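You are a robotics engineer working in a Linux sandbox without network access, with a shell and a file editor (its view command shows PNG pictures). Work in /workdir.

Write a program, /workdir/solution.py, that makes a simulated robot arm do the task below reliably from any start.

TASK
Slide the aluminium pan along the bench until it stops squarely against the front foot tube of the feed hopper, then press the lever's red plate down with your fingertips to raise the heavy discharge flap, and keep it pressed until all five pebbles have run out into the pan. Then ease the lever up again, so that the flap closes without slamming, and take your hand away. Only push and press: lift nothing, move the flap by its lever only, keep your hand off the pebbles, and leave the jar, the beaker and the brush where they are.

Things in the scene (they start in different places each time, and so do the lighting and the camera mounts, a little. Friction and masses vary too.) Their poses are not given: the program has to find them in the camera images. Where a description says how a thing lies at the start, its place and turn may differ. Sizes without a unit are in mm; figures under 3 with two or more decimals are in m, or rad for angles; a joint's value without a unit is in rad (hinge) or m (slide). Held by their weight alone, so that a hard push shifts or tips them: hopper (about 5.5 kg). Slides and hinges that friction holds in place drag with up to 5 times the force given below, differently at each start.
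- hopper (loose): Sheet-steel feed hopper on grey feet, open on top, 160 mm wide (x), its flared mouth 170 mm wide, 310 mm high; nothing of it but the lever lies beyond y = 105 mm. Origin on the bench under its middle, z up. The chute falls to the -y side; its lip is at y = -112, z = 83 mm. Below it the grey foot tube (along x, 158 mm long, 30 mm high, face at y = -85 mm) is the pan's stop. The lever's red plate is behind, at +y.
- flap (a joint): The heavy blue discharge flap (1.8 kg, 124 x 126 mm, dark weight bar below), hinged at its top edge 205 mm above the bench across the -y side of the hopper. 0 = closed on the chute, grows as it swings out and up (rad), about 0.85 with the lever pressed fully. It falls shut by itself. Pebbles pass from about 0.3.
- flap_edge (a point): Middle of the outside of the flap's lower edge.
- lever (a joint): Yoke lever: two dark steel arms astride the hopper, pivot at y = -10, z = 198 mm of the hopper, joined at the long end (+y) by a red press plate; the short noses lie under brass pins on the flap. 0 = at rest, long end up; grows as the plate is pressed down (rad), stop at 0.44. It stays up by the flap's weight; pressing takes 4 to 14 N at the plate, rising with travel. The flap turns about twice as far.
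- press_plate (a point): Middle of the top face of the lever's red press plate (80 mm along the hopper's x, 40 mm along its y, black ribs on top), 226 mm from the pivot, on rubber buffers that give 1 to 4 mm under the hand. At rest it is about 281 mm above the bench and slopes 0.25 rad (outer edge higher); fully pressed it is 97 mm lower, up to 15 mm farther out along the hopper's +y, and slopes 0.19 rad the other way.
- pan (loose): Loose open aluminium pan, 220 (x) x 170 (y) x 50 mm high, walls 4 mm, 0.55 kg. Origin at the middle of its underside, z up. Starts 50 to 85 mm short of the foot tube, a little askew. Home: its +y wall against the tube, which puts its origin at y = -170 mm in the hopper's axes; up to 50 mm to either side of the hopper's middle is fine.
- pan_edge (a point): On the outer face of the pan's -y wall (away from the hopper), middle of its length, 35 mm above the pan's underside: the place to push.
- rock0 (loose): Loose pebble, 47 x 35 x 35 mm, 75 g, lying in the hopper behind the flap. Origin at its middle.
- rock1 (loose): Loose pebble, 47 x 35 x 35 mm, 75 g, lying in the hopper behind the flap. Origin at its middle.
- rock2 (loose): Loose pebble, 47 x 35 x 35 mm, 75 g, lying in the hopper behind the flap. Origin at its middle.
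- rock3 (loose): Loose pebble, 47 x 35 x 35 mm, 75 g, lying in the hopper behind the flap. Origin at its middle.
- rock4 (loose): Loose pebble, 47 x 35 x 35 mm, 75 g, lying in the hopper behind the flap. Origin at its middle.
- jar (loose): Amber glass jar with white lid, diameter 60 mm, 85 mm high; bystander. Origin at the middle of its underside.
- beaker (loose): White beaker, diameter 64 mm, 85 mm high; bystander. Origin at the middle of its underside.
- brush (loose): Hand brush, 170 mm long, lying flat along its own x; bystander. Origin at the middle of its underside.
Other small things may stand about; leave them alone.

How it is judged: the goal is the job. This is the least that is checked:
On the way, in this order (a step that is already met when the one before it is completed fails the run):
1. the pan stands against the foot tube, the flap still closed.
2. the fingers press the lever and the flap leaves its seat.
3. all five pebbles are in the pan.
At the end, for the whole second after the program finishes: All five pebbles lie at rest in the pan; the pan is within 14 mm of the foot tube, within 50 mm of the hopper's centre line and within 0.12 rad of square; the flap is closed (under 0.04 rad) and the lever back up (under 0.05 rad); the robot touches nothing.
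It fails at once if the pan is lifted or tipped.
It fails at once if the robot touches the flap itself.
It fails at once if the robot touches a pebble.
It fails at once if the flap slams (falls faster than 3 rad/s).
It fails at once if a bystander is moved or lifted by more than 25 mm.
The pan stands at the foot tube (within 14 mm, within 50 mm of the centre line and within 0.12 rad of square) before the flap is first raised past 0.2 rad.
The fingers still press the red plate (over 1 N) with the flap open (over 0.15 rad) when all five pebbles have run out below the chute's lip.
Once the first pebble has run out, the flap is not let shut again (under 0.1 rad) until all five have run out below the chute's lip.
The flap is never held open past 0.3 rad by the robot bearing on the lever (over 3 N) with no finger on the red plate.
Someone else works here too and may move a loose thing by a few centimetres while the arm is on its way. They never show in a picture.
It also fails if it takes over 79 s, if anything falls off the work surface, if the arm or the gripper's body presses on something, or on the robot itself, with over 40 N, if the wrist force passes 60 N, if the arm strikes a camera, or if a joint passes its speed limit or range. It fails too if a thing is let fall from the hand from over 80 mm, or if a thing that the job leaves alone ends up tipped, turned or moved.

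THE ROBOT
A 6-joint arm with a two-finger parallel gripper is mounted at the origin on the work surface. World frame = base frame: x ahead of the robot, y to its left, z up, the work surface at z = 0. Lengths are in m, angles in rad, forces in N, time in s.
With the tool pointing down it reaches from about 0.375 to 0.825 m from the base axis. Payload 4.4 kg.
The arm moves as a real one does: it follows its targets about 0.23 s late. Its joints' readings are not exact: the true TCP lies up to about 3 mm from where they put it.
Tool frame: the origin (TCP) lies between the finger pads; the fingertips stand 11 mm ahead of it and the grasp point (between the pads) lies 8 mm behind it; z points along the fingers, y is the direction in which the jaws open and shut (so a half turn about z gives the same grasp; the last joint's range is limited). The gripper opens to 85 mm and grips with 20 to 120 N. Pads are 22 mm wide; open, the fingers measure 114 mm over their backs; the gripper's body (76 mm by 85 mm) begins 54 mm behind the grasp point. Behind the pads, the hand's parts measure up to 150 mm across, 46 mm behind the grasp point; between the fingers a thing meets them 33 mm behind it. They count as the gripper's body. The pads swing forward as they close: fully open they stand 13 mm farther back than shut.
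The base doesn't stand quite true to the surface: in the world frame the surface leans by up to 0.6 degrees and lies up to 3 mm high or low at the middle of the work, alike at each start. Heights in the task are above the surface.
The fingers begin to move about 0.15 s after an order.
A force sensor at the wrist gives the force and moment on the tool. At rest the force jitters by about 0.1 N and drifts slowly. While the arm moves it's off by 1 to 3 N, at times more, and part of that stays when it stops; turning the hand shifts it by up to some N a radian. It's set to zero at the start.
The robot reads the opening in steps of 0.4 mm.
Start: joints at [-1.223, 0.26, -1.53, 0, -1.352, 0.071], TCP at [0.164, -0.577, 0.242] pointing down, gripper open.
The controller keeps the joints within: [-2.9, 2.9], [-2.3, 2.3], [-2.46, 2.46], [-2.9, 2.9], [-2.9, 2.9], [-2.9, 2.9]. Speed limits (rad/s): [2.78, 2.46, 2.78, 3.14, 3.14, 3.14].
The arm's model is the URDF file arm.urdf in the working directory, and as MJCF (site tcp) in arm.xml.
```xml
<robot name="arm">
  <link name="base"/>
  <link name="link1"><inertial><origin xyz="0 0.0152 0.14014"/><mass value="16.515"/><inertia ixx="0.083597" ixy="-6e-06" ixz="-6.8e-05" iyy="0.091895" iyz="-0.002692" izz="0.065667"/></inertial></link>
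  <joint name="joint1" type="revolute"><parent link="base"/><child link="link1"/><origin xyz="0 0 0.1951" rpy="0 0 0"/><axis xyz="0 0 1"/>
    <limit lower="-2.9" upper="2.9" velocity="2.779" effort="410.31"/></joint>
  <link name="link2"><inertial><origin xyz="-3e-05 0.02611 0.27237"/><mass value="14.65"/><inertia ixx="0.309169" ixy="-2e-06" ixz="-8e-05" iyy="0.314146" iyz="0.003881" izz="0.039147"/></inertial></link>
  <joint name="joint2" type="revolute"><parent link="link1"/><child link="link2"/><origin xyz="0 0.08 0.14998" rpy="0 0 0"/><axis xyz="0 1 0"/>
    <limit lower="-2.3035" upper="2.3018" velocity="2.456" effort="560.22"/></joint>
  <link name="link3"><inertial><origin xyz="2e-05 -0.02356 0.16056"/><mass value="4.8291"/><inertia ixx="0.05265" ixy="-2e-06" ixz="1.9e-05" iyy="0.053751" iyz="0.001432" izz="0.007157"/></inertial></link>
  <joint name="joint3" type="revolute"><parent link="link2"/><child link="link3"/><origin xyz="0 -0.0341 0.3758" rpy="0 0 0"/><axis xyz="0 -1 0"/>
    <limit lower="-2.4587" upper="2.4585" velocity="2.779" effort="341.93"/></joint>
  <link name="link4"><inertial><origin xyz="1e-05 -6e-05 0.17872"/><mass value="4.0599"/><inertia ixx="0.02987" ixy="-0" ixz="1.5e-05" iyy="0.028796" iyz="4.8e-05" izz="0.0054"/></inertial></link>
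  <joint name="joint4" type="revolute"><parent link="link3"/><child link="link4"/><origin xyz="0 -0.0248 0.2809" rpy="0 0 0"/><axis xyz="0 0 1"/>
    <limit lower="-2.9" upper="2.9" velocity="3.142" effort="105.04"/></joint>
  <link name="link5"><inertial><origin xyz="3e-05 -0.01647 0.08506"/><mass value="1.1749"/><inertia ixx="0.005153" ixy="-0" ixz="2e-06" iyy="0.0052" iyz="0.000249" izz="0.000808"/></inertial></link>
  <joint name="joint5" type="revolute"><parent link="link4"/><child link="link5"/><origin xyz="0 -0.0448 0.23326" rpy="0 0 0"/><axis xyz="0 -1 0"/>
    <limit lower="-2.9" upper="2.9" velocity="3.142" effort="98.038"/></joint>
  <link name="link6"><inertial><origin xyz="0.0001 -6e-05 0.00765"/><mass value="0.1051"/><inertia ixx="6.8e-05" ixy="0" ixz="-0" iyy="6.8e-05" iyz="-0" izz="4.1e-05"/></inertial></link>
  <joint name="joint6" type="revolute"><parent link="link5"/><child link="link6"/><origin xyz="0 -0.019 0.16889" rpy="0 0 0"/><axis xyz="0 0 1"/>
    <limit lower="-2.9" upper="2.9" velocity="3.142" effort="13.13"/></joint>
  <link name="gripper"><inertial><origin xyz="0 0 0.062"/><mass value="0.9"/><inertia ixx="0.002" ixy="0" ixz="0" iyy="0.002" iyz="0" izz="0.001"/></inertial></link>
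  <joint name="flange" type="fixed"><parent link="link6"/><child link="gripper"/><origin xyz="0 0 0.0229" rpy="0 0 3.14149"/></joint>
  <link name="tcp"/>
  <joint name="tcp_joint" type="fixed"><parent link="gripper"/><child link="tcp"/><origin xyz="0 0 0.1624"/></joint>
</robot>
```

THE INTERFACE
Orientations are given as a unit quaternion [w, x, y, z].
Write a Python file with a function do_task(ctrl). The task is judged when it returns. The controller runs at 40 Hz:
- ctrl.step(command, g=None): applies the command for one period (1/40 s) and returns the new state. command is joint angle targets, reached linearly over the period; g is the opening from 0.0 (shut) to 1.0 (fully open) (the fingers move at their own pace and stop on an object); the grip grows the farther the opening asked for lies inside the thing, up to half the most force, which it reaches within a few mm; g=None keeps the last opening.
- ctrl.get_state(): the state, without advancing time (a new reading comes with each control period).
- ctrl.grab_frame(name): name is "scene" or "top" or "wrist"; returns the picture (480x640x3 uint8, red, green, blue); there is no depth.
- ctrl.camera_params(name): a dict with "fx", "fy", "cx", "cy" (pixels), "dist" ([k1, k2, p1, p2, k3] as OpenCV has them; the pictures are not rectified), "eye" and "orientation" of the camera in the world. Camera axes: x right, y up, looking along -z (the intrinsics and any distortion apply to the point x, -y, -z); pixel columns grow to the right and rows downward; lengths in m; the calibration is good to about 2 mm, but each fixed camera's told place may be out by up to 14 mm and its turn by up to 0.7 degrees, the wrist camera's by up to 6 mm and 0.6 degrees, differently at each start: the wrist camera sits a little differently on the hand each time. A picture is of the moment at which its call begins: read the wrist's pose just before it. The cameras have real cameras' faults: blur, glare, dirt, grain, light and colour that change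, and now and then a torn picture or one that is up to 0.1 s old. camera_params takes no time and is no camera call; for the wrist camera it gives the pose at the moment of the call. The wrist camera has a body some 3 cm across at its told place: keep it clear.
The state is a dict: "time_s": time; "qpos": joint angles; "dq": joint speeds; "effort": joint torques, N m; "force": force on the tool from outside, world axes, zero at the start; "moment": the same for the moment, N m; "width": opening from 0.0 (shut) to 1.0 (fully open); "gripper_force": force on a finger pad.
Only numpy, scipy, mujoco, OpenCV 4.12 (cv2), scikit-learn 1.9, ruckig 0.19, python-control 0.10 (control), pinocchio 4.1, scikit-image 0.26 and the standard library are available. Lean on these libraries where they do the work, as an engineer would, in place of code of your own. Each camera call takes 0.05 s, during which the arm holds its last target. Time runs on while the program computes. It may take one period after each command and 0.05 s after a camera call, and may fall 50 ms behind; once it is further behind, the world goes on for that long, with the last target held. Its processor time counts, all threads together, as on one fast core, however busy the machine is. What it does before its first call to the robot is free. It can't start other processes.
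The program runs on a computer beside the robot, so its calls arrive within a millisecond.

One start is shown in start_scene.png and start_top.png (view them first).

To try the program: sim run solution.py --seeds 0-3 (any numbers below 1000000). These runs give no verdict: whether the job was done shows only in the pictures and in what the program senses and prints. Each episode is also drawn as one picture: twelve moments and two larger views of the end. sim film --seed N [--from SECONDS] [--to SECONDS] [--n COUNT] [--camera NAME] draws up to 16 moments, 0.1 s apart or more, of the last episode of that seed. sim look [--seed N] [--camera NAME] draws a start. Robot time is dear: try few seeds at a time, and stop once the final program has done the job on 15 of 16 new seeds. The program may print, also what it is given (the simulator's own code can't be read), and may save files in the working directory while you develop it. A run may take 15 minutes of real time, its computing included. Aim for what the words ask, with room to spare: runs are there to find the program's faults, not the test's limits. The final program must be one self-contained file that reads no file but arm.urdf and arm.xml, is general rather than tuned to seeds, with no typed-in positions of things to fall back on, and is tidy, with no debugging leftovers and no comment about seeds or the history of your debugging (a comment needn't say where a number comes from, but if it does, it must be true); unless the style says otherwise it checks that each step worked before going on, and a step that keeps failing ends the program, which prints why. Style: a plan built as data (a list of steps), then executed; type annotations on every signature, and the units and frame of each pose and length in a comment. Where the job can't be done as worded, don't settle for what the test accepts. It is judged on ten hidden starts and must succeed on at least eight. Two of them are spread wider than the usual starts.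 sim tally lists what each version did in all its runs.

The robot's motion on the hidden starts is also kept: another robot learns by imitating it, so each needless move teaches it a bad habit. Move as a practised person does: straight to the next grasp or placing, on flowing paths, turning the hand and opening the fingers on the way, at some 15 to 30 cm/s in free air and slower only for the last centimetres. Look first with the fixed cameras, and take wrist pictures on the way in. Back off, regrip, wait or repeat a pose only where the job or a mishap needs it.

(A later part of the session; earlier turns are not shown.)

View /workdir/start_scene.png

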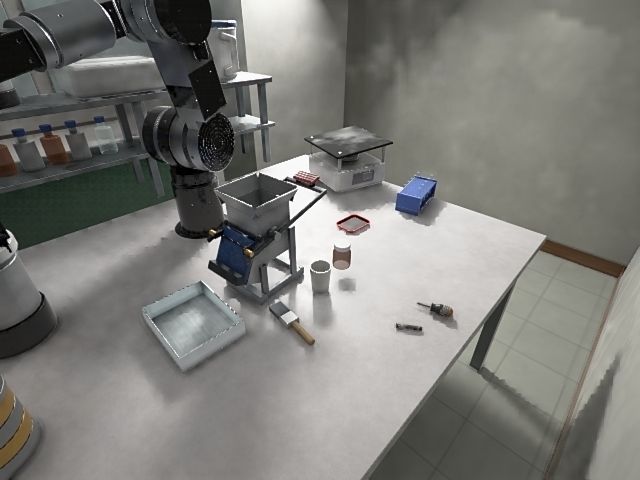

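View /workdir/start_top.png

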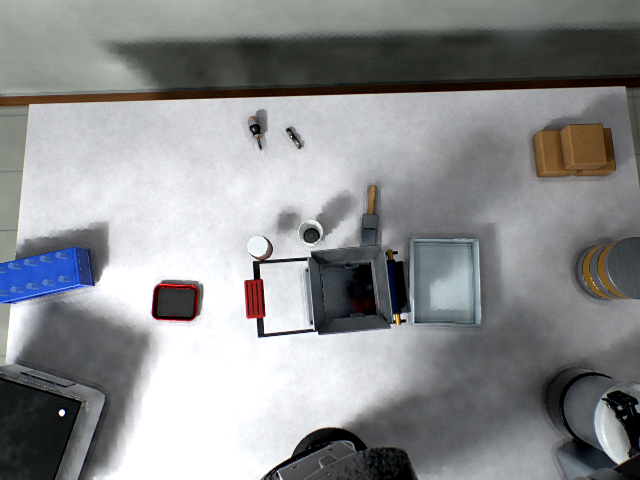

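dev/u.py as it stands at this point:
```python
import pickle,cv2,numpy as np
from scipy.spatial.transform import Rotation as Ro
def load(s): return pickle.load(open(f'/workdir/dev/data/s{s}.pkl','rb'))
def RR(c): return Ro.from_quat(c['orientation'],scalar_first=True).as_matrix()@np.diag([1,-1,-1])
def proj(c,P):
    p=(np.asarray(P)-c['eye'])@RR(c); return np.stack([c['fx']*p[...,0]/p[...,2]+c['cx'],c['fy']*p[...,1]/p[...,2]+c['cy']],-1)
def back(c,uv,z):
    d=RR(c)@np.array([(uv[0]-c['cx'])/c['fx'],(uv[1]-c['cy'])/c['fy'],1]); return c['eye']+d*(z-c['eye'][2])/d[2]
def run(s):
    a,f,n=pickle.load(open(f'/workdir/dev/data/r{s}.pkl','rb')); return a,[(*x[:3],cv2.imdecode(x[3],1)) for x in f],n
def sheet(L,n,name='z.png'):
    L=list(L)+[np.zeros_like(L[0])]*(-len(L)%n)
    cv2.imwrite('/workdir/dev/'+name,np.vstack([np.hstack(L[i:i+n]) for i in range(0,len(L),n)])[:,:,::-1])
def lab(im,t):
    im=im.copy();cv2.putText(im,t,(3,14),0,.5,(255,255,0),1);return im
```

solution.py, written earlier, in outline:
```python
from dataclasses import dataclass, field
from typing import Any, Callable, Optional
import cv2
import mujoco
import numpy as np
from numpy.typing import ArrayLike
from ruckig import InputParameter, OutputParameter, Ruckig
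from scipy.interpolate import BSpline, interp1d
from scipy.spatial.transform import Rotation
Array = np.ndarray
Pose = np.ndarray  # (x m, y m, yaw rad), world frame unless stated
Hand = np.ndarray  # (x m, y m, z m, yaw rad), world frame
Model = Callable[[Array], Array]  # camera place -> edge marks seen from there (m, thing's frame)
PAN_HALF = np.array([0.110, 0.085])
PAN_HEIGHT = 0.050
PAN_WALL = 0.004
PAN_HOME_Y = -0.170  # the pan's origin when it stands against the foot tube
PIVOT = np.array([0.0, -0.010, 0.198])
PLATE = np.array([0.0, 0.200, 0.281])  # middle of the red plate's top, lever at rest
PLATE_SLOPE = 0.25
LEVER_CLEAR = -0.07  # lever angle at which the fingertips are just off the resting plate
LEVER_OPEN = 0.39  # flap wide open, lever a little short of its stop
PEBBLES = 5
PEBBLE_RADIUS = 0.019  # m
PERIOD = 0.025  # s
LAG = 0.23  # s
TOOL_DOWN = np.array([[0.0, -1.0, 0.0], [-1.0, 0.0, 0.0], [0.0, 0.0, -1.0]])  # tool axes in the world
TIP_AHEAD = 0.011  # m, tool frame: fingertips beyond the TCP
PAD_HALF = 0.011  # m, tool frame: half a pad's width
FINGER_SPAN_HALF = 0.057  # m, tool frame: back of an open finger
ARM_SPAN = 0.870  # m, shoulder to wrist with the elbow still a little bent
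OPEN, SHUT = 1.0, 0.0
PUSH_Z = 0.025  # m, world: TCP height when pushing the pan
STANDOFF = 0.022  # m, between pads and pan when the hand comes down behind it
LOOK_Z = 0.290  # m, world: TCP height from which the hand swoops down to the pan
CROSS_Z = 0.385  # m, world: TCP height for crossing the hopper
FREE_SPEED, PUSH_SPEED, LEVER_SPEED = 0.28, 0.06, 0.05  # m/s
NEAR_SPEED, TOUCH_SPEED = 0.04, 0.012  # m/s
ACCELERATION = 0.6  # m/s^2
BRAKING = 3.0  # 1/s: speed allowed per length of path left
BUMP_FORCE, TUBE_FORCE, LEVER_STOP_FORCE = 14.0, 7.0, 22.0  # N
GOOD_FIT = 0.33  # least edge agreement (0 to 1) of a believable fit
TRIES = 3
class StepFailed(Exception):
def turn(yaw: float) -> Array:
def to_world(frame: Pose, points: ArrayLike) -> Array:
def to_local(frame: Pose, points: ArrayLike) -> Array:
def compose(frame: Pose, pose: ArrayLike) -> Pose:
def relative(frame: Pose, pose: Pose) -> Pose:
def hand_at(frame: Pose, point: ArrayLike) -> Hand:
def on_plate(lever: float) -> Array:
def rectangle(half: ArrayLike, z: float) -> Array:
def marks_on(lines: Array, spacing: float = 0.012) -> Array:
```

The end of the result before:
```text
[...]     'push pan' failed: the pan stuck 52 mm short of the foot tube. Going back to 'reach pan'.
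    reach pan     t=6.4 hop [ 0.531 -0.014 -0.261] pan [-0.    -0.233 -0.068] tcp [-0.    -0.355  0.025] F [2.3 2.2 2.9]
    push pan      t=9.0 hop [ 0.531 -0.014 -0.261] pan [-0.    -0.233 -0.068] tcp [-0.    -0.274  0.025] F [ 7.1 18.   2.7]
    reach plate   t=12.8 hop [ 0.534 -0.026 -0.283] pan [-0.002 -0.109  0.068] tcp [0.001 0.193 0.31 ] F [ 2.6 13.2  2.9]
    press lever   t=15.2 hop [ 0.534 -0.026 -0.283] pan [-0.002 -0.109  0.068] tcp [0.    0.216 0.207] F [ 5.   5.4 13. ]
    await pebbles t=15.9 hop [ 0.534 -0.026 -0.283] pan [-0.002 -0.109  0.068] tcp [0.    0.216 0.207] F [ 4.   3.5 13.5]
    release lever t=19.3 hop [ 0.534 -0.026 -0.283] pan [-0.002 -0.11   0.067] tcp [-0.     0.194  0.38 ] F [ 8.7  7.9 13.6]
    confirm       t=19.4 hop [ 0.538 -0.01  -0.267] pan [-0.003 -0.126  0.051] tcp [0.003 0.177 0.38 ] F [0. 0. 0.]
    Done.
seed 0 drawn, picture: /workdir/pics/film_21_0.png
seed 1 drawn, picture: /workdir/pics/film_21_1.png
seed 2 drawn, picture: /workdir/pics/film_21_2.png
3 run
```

```bash
cd /workdir/dev; cat > v.py <<'E'
import sys;sys.path.insert(0,'/workdir')
from solution import *
from u import *
np.set_printoptions(precision=3,suppress=True,linewidth=200)
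def over(v,m,p,col=(0,255,0),im=None):
    im=v.image.copy() if im is None else im
    for q in v.project(to_world(p,m(to_local(p,v.eye))[:,0])): 
        if np.abs(q).max()<2000: cv2.circle(im,tuple(np.round(q).astype(int).tolist()),0,col,-1)
    return im
if __name__=='__main__':
  L=[]
  for s in sys.argv[1:]:
    a,f,N=run(s)
    for n,st,p,im in f:
        t=st['time_s']
        if t>13 or n=='scene':continue
        ns=[x for x in N if abs(x[0]-t-.05)<.04 and x[1]==n]
        print(s,'%.2f'%t,n,*[(x[2][:3],x[3],round(x[4],2)) for x in ns if x[4]>0])
        if n=='wrist':
            v=View(n,p,im,st['width']);im=v.image.copy()
            for x in ns:
                if x[4]>0: over(v,globals()[x[2]],x[3],(0,255,0) if x[2][0]=='p' else (255,0,255),im)
            L.append(lab(im,'%.1f '%t+' '.join('%.2f'%x[4] for x in ns)))
  sheet(L[:42],6)
E
python3 v.py 0 1 | sed 's/array//g'
```

View /workdir/dev/z.png

```text
0 0.00 top ('hop', ([ 0.51 ,  0.12 , -0.314]), 0.74)
0 0.25 top ('pan', ([ 0.452, -0.103, -0.273]), 0.7) ('hop', ([ 0.51,  0.12, -0.31]), 0.74)
0 0.45 top ('pan', ([ 0.452, -0.102, -0.267]), 0.7) ('hop', ([ 0.51 ,  0.12 , -0.314]), 0.74)
0 0.65 top ('pan', ([ 0.452, -0.102, -0.272]), 0.7) ('hop', ([ 0.509,  0.119, -0.318]), 0.75)
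0 0.85 top ('pan', ([ 0.452, -0.103, -0.276]), 0.69) ('hop', ([ 0.51 ,  0.12 , -0.314]), 0.74)
0 1.05 top ('pan', ([ 0.452, -0.103, -0.276]), 0.7) ('hop', ([ 0.509,  0.12 , -0.318]), 0.75)
0 1.25 wrist
0 1.45 top ('pan', ([ 0.452, -0.103, -0.272]), 0.68) ('hop', ([ 0.509,  0.12 , -0.318]), 0.73)
0 1.65 wrist
0 1.85 top ('pan', ([ 0.451, -0.102, -0.28 ]), 0.69) ('hop', ([ 0.51 ,  0.119, -0.314]), 0.73)
0 2.05 wrist ('pan', ([ 0.446, -0.112, -0.242]), 0.62)
0 2.25 top ('pan', ([ 0.451, -0.103, -0.282]), 0.41) ('hop', ([ 0.509,  0.119, -0.318]), 0.73)
0 2.45 top ('pan', ([ 0.45 , -0.107, -0.319]), 0.51) ('hop', ([ 0.509,  0.119, -0.314]), 0.73)
0 2.65 top ('pan', ([ 0.452, -0.108, -0.222]), 0.51) ('hop', ([ 0.509,  0.119, -0.318]), 0.73)
0 2.85 top ('pan', ([ 0.45 , -0.104, -0.231]), 0.56) ('hop', ([ 0.509,  0.12 , -0.318]), 0.74)
0 3.05 top ('pan', ([ 0.451, -0.105, -0.236]), 0.55) ('hop', ([ 0.509,  0.12 , -0.318]), 0.73)
0 6.03 wrist
0 6.22 wrist
0 6.42 wrist
0 6.62 wrist ('pan', ([ 0.47 , -0.07 , -0.308]), 0.33)
0 6.83 wrist ('pan', ([ 0.467, -0.05 , -0.305]), 0.61)
0 7.03 wrist ('pan', ([ 0.459, -0.058, -0.21 ]), 0.49)
0 7.22 wrist ('pan', ([ 0.488, -0.03 , -0.31 ]), 0.69)
0 7.42 wrist ('pan', ([ 0.482, -0.04 , -0.317]), 0.64)
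0 7.62 wrist ('pan', ([ 0.474, -0.051, -0.302]), 0.66)
0 7.83 wrist ('pan', ([ 0.469, -0.05 , -0.31 ]), 0.57)
0 8.03 wrist ('pan', ([ 0.482, -0.026, -0.306]), 0.44)
0 8.22 wrist ('pan', ([ 0.478, -0.041, -0.287]), 0.65) ('hop', ([ 0.478,  0.055, -0.362]), 0.38)
0 8.43 wrist ('pan', ([ 0.457, -0.029, -0.346]), 0.41) ('hop', ([ 0.501,  0.121, -0.312]), 0.74)
0 8.62 wrist ('pan', ([ 0.511,  0.051, -0.361]), 0.29)
0 8.82 wrist
0 9.03 top ('pan', ([ 0.477, -0.049, -0.339]), 0.57)
0 9.22 wrist ('hop', ([ 0.497,  0.099, -0.289]), 0.54)
0 9.43 top ('pan', ([ 0.477, -0.05 , -0.337]), 0.57)
0 9.62 wrist ('hop', ([ 0.493,  0.107, -0.327]), 0.53)
0 9.82 top ('pan', ([ 0.477, -0.047, -0.341]), 0.56)
0 10.12 top ('pan', ([ 0.476, -0.049, -0.339]), 0.56) ('hop', ([ 0.51 ,  0.119, -0.312]), 0.57)
0 10.32 top ('pan', ([ 0.477, -0.047, -0.334]), 0.57) ('hop', ([ 0.509,  0.119, -0.318]), 0.61)
0 10.53 top ('pan', ([ 0.477, -0.049, -0.338]), 0.57) ('hop', ([ 0.509,  0.119, -0.315]), 0.61)
0 10.72 top ('pan', ([ 0.476, -0.05 , -0.338]), 0.57) ('hop', ([ 0.509,  0.119, -0.316]), 0.43)
0 10.93 top ('pan', ([ 0.477, -0.048, -0.342]), 0.58) ('hop', ([ 0.508,  0.119, -0.331]), 0.34)
0 11.12 top ('pan', ([ 0.476, -0.05 , -0.337]), 0.57) ('hop', ([ 0.488,  0.054, -0.331]), 0.2)
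0 11.32 wrist ('pan', ([ 0.48 , -0.033, -0.302]), 0.53)
0 11.53 top ('pan', ([ 0.473, -0.059, -0.345]), 0.43) ('hop', ([ 0.498,  0.125, -0.38 ]), 0.26)
0 11.72 wrist ('pan', ([ 0.469, -0.047, -0.31 ]), 0.65)
0 11.93 top ('pan', ([ 0.479, -0.054, -0.044]), 0.35) ('hop', ([ 0.509,  0.12 , -0.322]), 0.65)
0 12.12 wrist ('pan', ([ 0.473, -0.051, -0.319]), 0.7)
0 12.32 top ('pan', ([ 0.486,  0.003, -0.268]), 0.35) ('hop', ([ 0.509,  0.12 , -0.324]), 0.74)
0 12.53 wrist
0 12.72 top ('pan', ([ 0.49 , -0.006, -0.306]), 0.37) ('hop', ([ 0.509,  0.12 , -0.321]), 0.75)
0 12.93 wrist
1 0.00 top ('hop', ([0.582, 0.113, 0.274]), 0.73) ('pan', ([ 0.632, -0.111,  0.266]), 0.67)
1 0.20 top ('pan', ([ 0.632, -0.111,  0.266]), 0.67) ('hop', ([0.582, 0.113, 0.274]), 0.73)
1 0.40 top ('pan', ([ 0.632, -0.111,  0.266]), 0.67) ('hop', ([0.582, 0.113, 0.274]), 0.72)
1 0.60 top ('pan', ([ 0.632, -0.111,  0.266]), 0.67) ('hop', ([0.582, 0.113, 0.274]), 0.72)
1 0.80 top ('pan', ([ 0.632, -0.111,  0.266]), 0.66) ('hop', ([0.582, 0.113, 0.274]), 0.72)
1 1.00 top ('pan', ([ 0.632, -0.111,  0.266]), 0.66) ('hop', ([0.582, 0.113, 0.274]), 0.72)
1 1.20 top ('pan', ([ 0.632, -0.111,  0.27 ]), 0.67) ('hop', ([0.582, 0.113, 0.274]), 0.72)
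1 1.40 top ('pan', ([ 0.632, -0.111,  0.266]), 0.67) ('hop', ([0.582, 0.113, 0.274]), 0.72)
1 1.60 wrist
1 1.80 top ('pan', ([ 0.631, -0.111,  0.266]), 0.66) ('hop', ([0.582, 0.113, 0.274]), 0.73)
1 2.00 wrist ('pan', ([ 0.655, -0.146,  0.239]), 0.52)
1 2.20 top ('pan', ([ 0.63 , -0.111,  0.272]), 0.67) ('hop', ([0.581, 0.112, 0.27 ]), 0.72)
1 2.40 wrist ('pan', ([ 0.661, -0.129,  0.272]), 0.58)
1 2.60 top ('pan', ([ 0.641, -0.109,  0.292]), 0.56) ('hop', ([0.581, 0.112, 0.27 ]), 0.73)
1 2.80 wrist ('pan', ([ 0.666, -0.142,  0.272]), 0.45)
1 3.00 top ('pan', ([ 0.642, -0.116,  0.254]), 0.45) ('hop', ([0.581, 0.113, 0.27 ]), 0.73)
1 3.20 top ('pan', ([ 0.642, -0.116,  0.251]), 0.39) ('hop', ([0.58 , 0.113, 0.266]), 0.73)
1 3.40 top ('pan', ([ 0.645, -0.112,  0.3  ]), 0.38) ('hop', ([0.581, 0.112, 0.27 ]), 0.73)
1 3.60 top ('pan', ([ 0.641, -0.116,  0.247]), 0.39) ('hop', ([0.581, 0.112, 0.27 ]), 0.73)
1 3.80 top ('pan', ([ 0.642, -0.117,  0.25 ]), 0.41) ('hop', ([0.581, 0.112, 0.27 ]), 0.73)
1 8.25 wrist
1 8.45 wrist
1 8.65 wrist ('pan', ([ 0.681, -0.225,  0.234]), 0.27)
1 8.85 wrist ('pan', ([ 0.692, -0.217,  0.272]), 0.32)
1 9.05 wrist ('pan', ([ 0.627, -0.08 ,  0.285]), 0.44)
1 9.25 wrist ('pan', ([ 0.644, -0.075,  0.283]), 0.51)
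1 9.45 wrist ('pan', ([ 0.641, -0.061,  0.266]), 0.63)
1 9.65 wrist ('pan', ([ 0.641, -0.063,  0.285]), 0.55)
1 9.85 wrist ('pan', ([ 0.643, -0.055,  0.276]), 0.54)
1 10.05 wrist ('pan', ([ 0.641, -0.064,  0.283]), 0.58)
1 10.25 wrist ('pan', ([ 0.642, -0.065,  0.265]), 0.56)
1 10.45 wrist ('pan', ([ 0.632, -0.04 ,  0.287]), 0.65) ('hop', ([0.619, 0.034, 0.245]), 0.33)
1 10.65 wrist ('pan', ([ 0.663, -0.035,  0.283]), 0.39) ('hop', ([0.599, 0.105, 0.283]), 0.73)
1 10.85 top ('pan', ([ 0.614, -0.045,  0.273]), 0.53)
1 11.05 wrist
1 11.25 top ('pan', ([ 0.615, -0.045,  0.273]), 0.52)
1 11.45 wrist ('hop', ([0.601, 0.104, 0.294]), 0.68)
```

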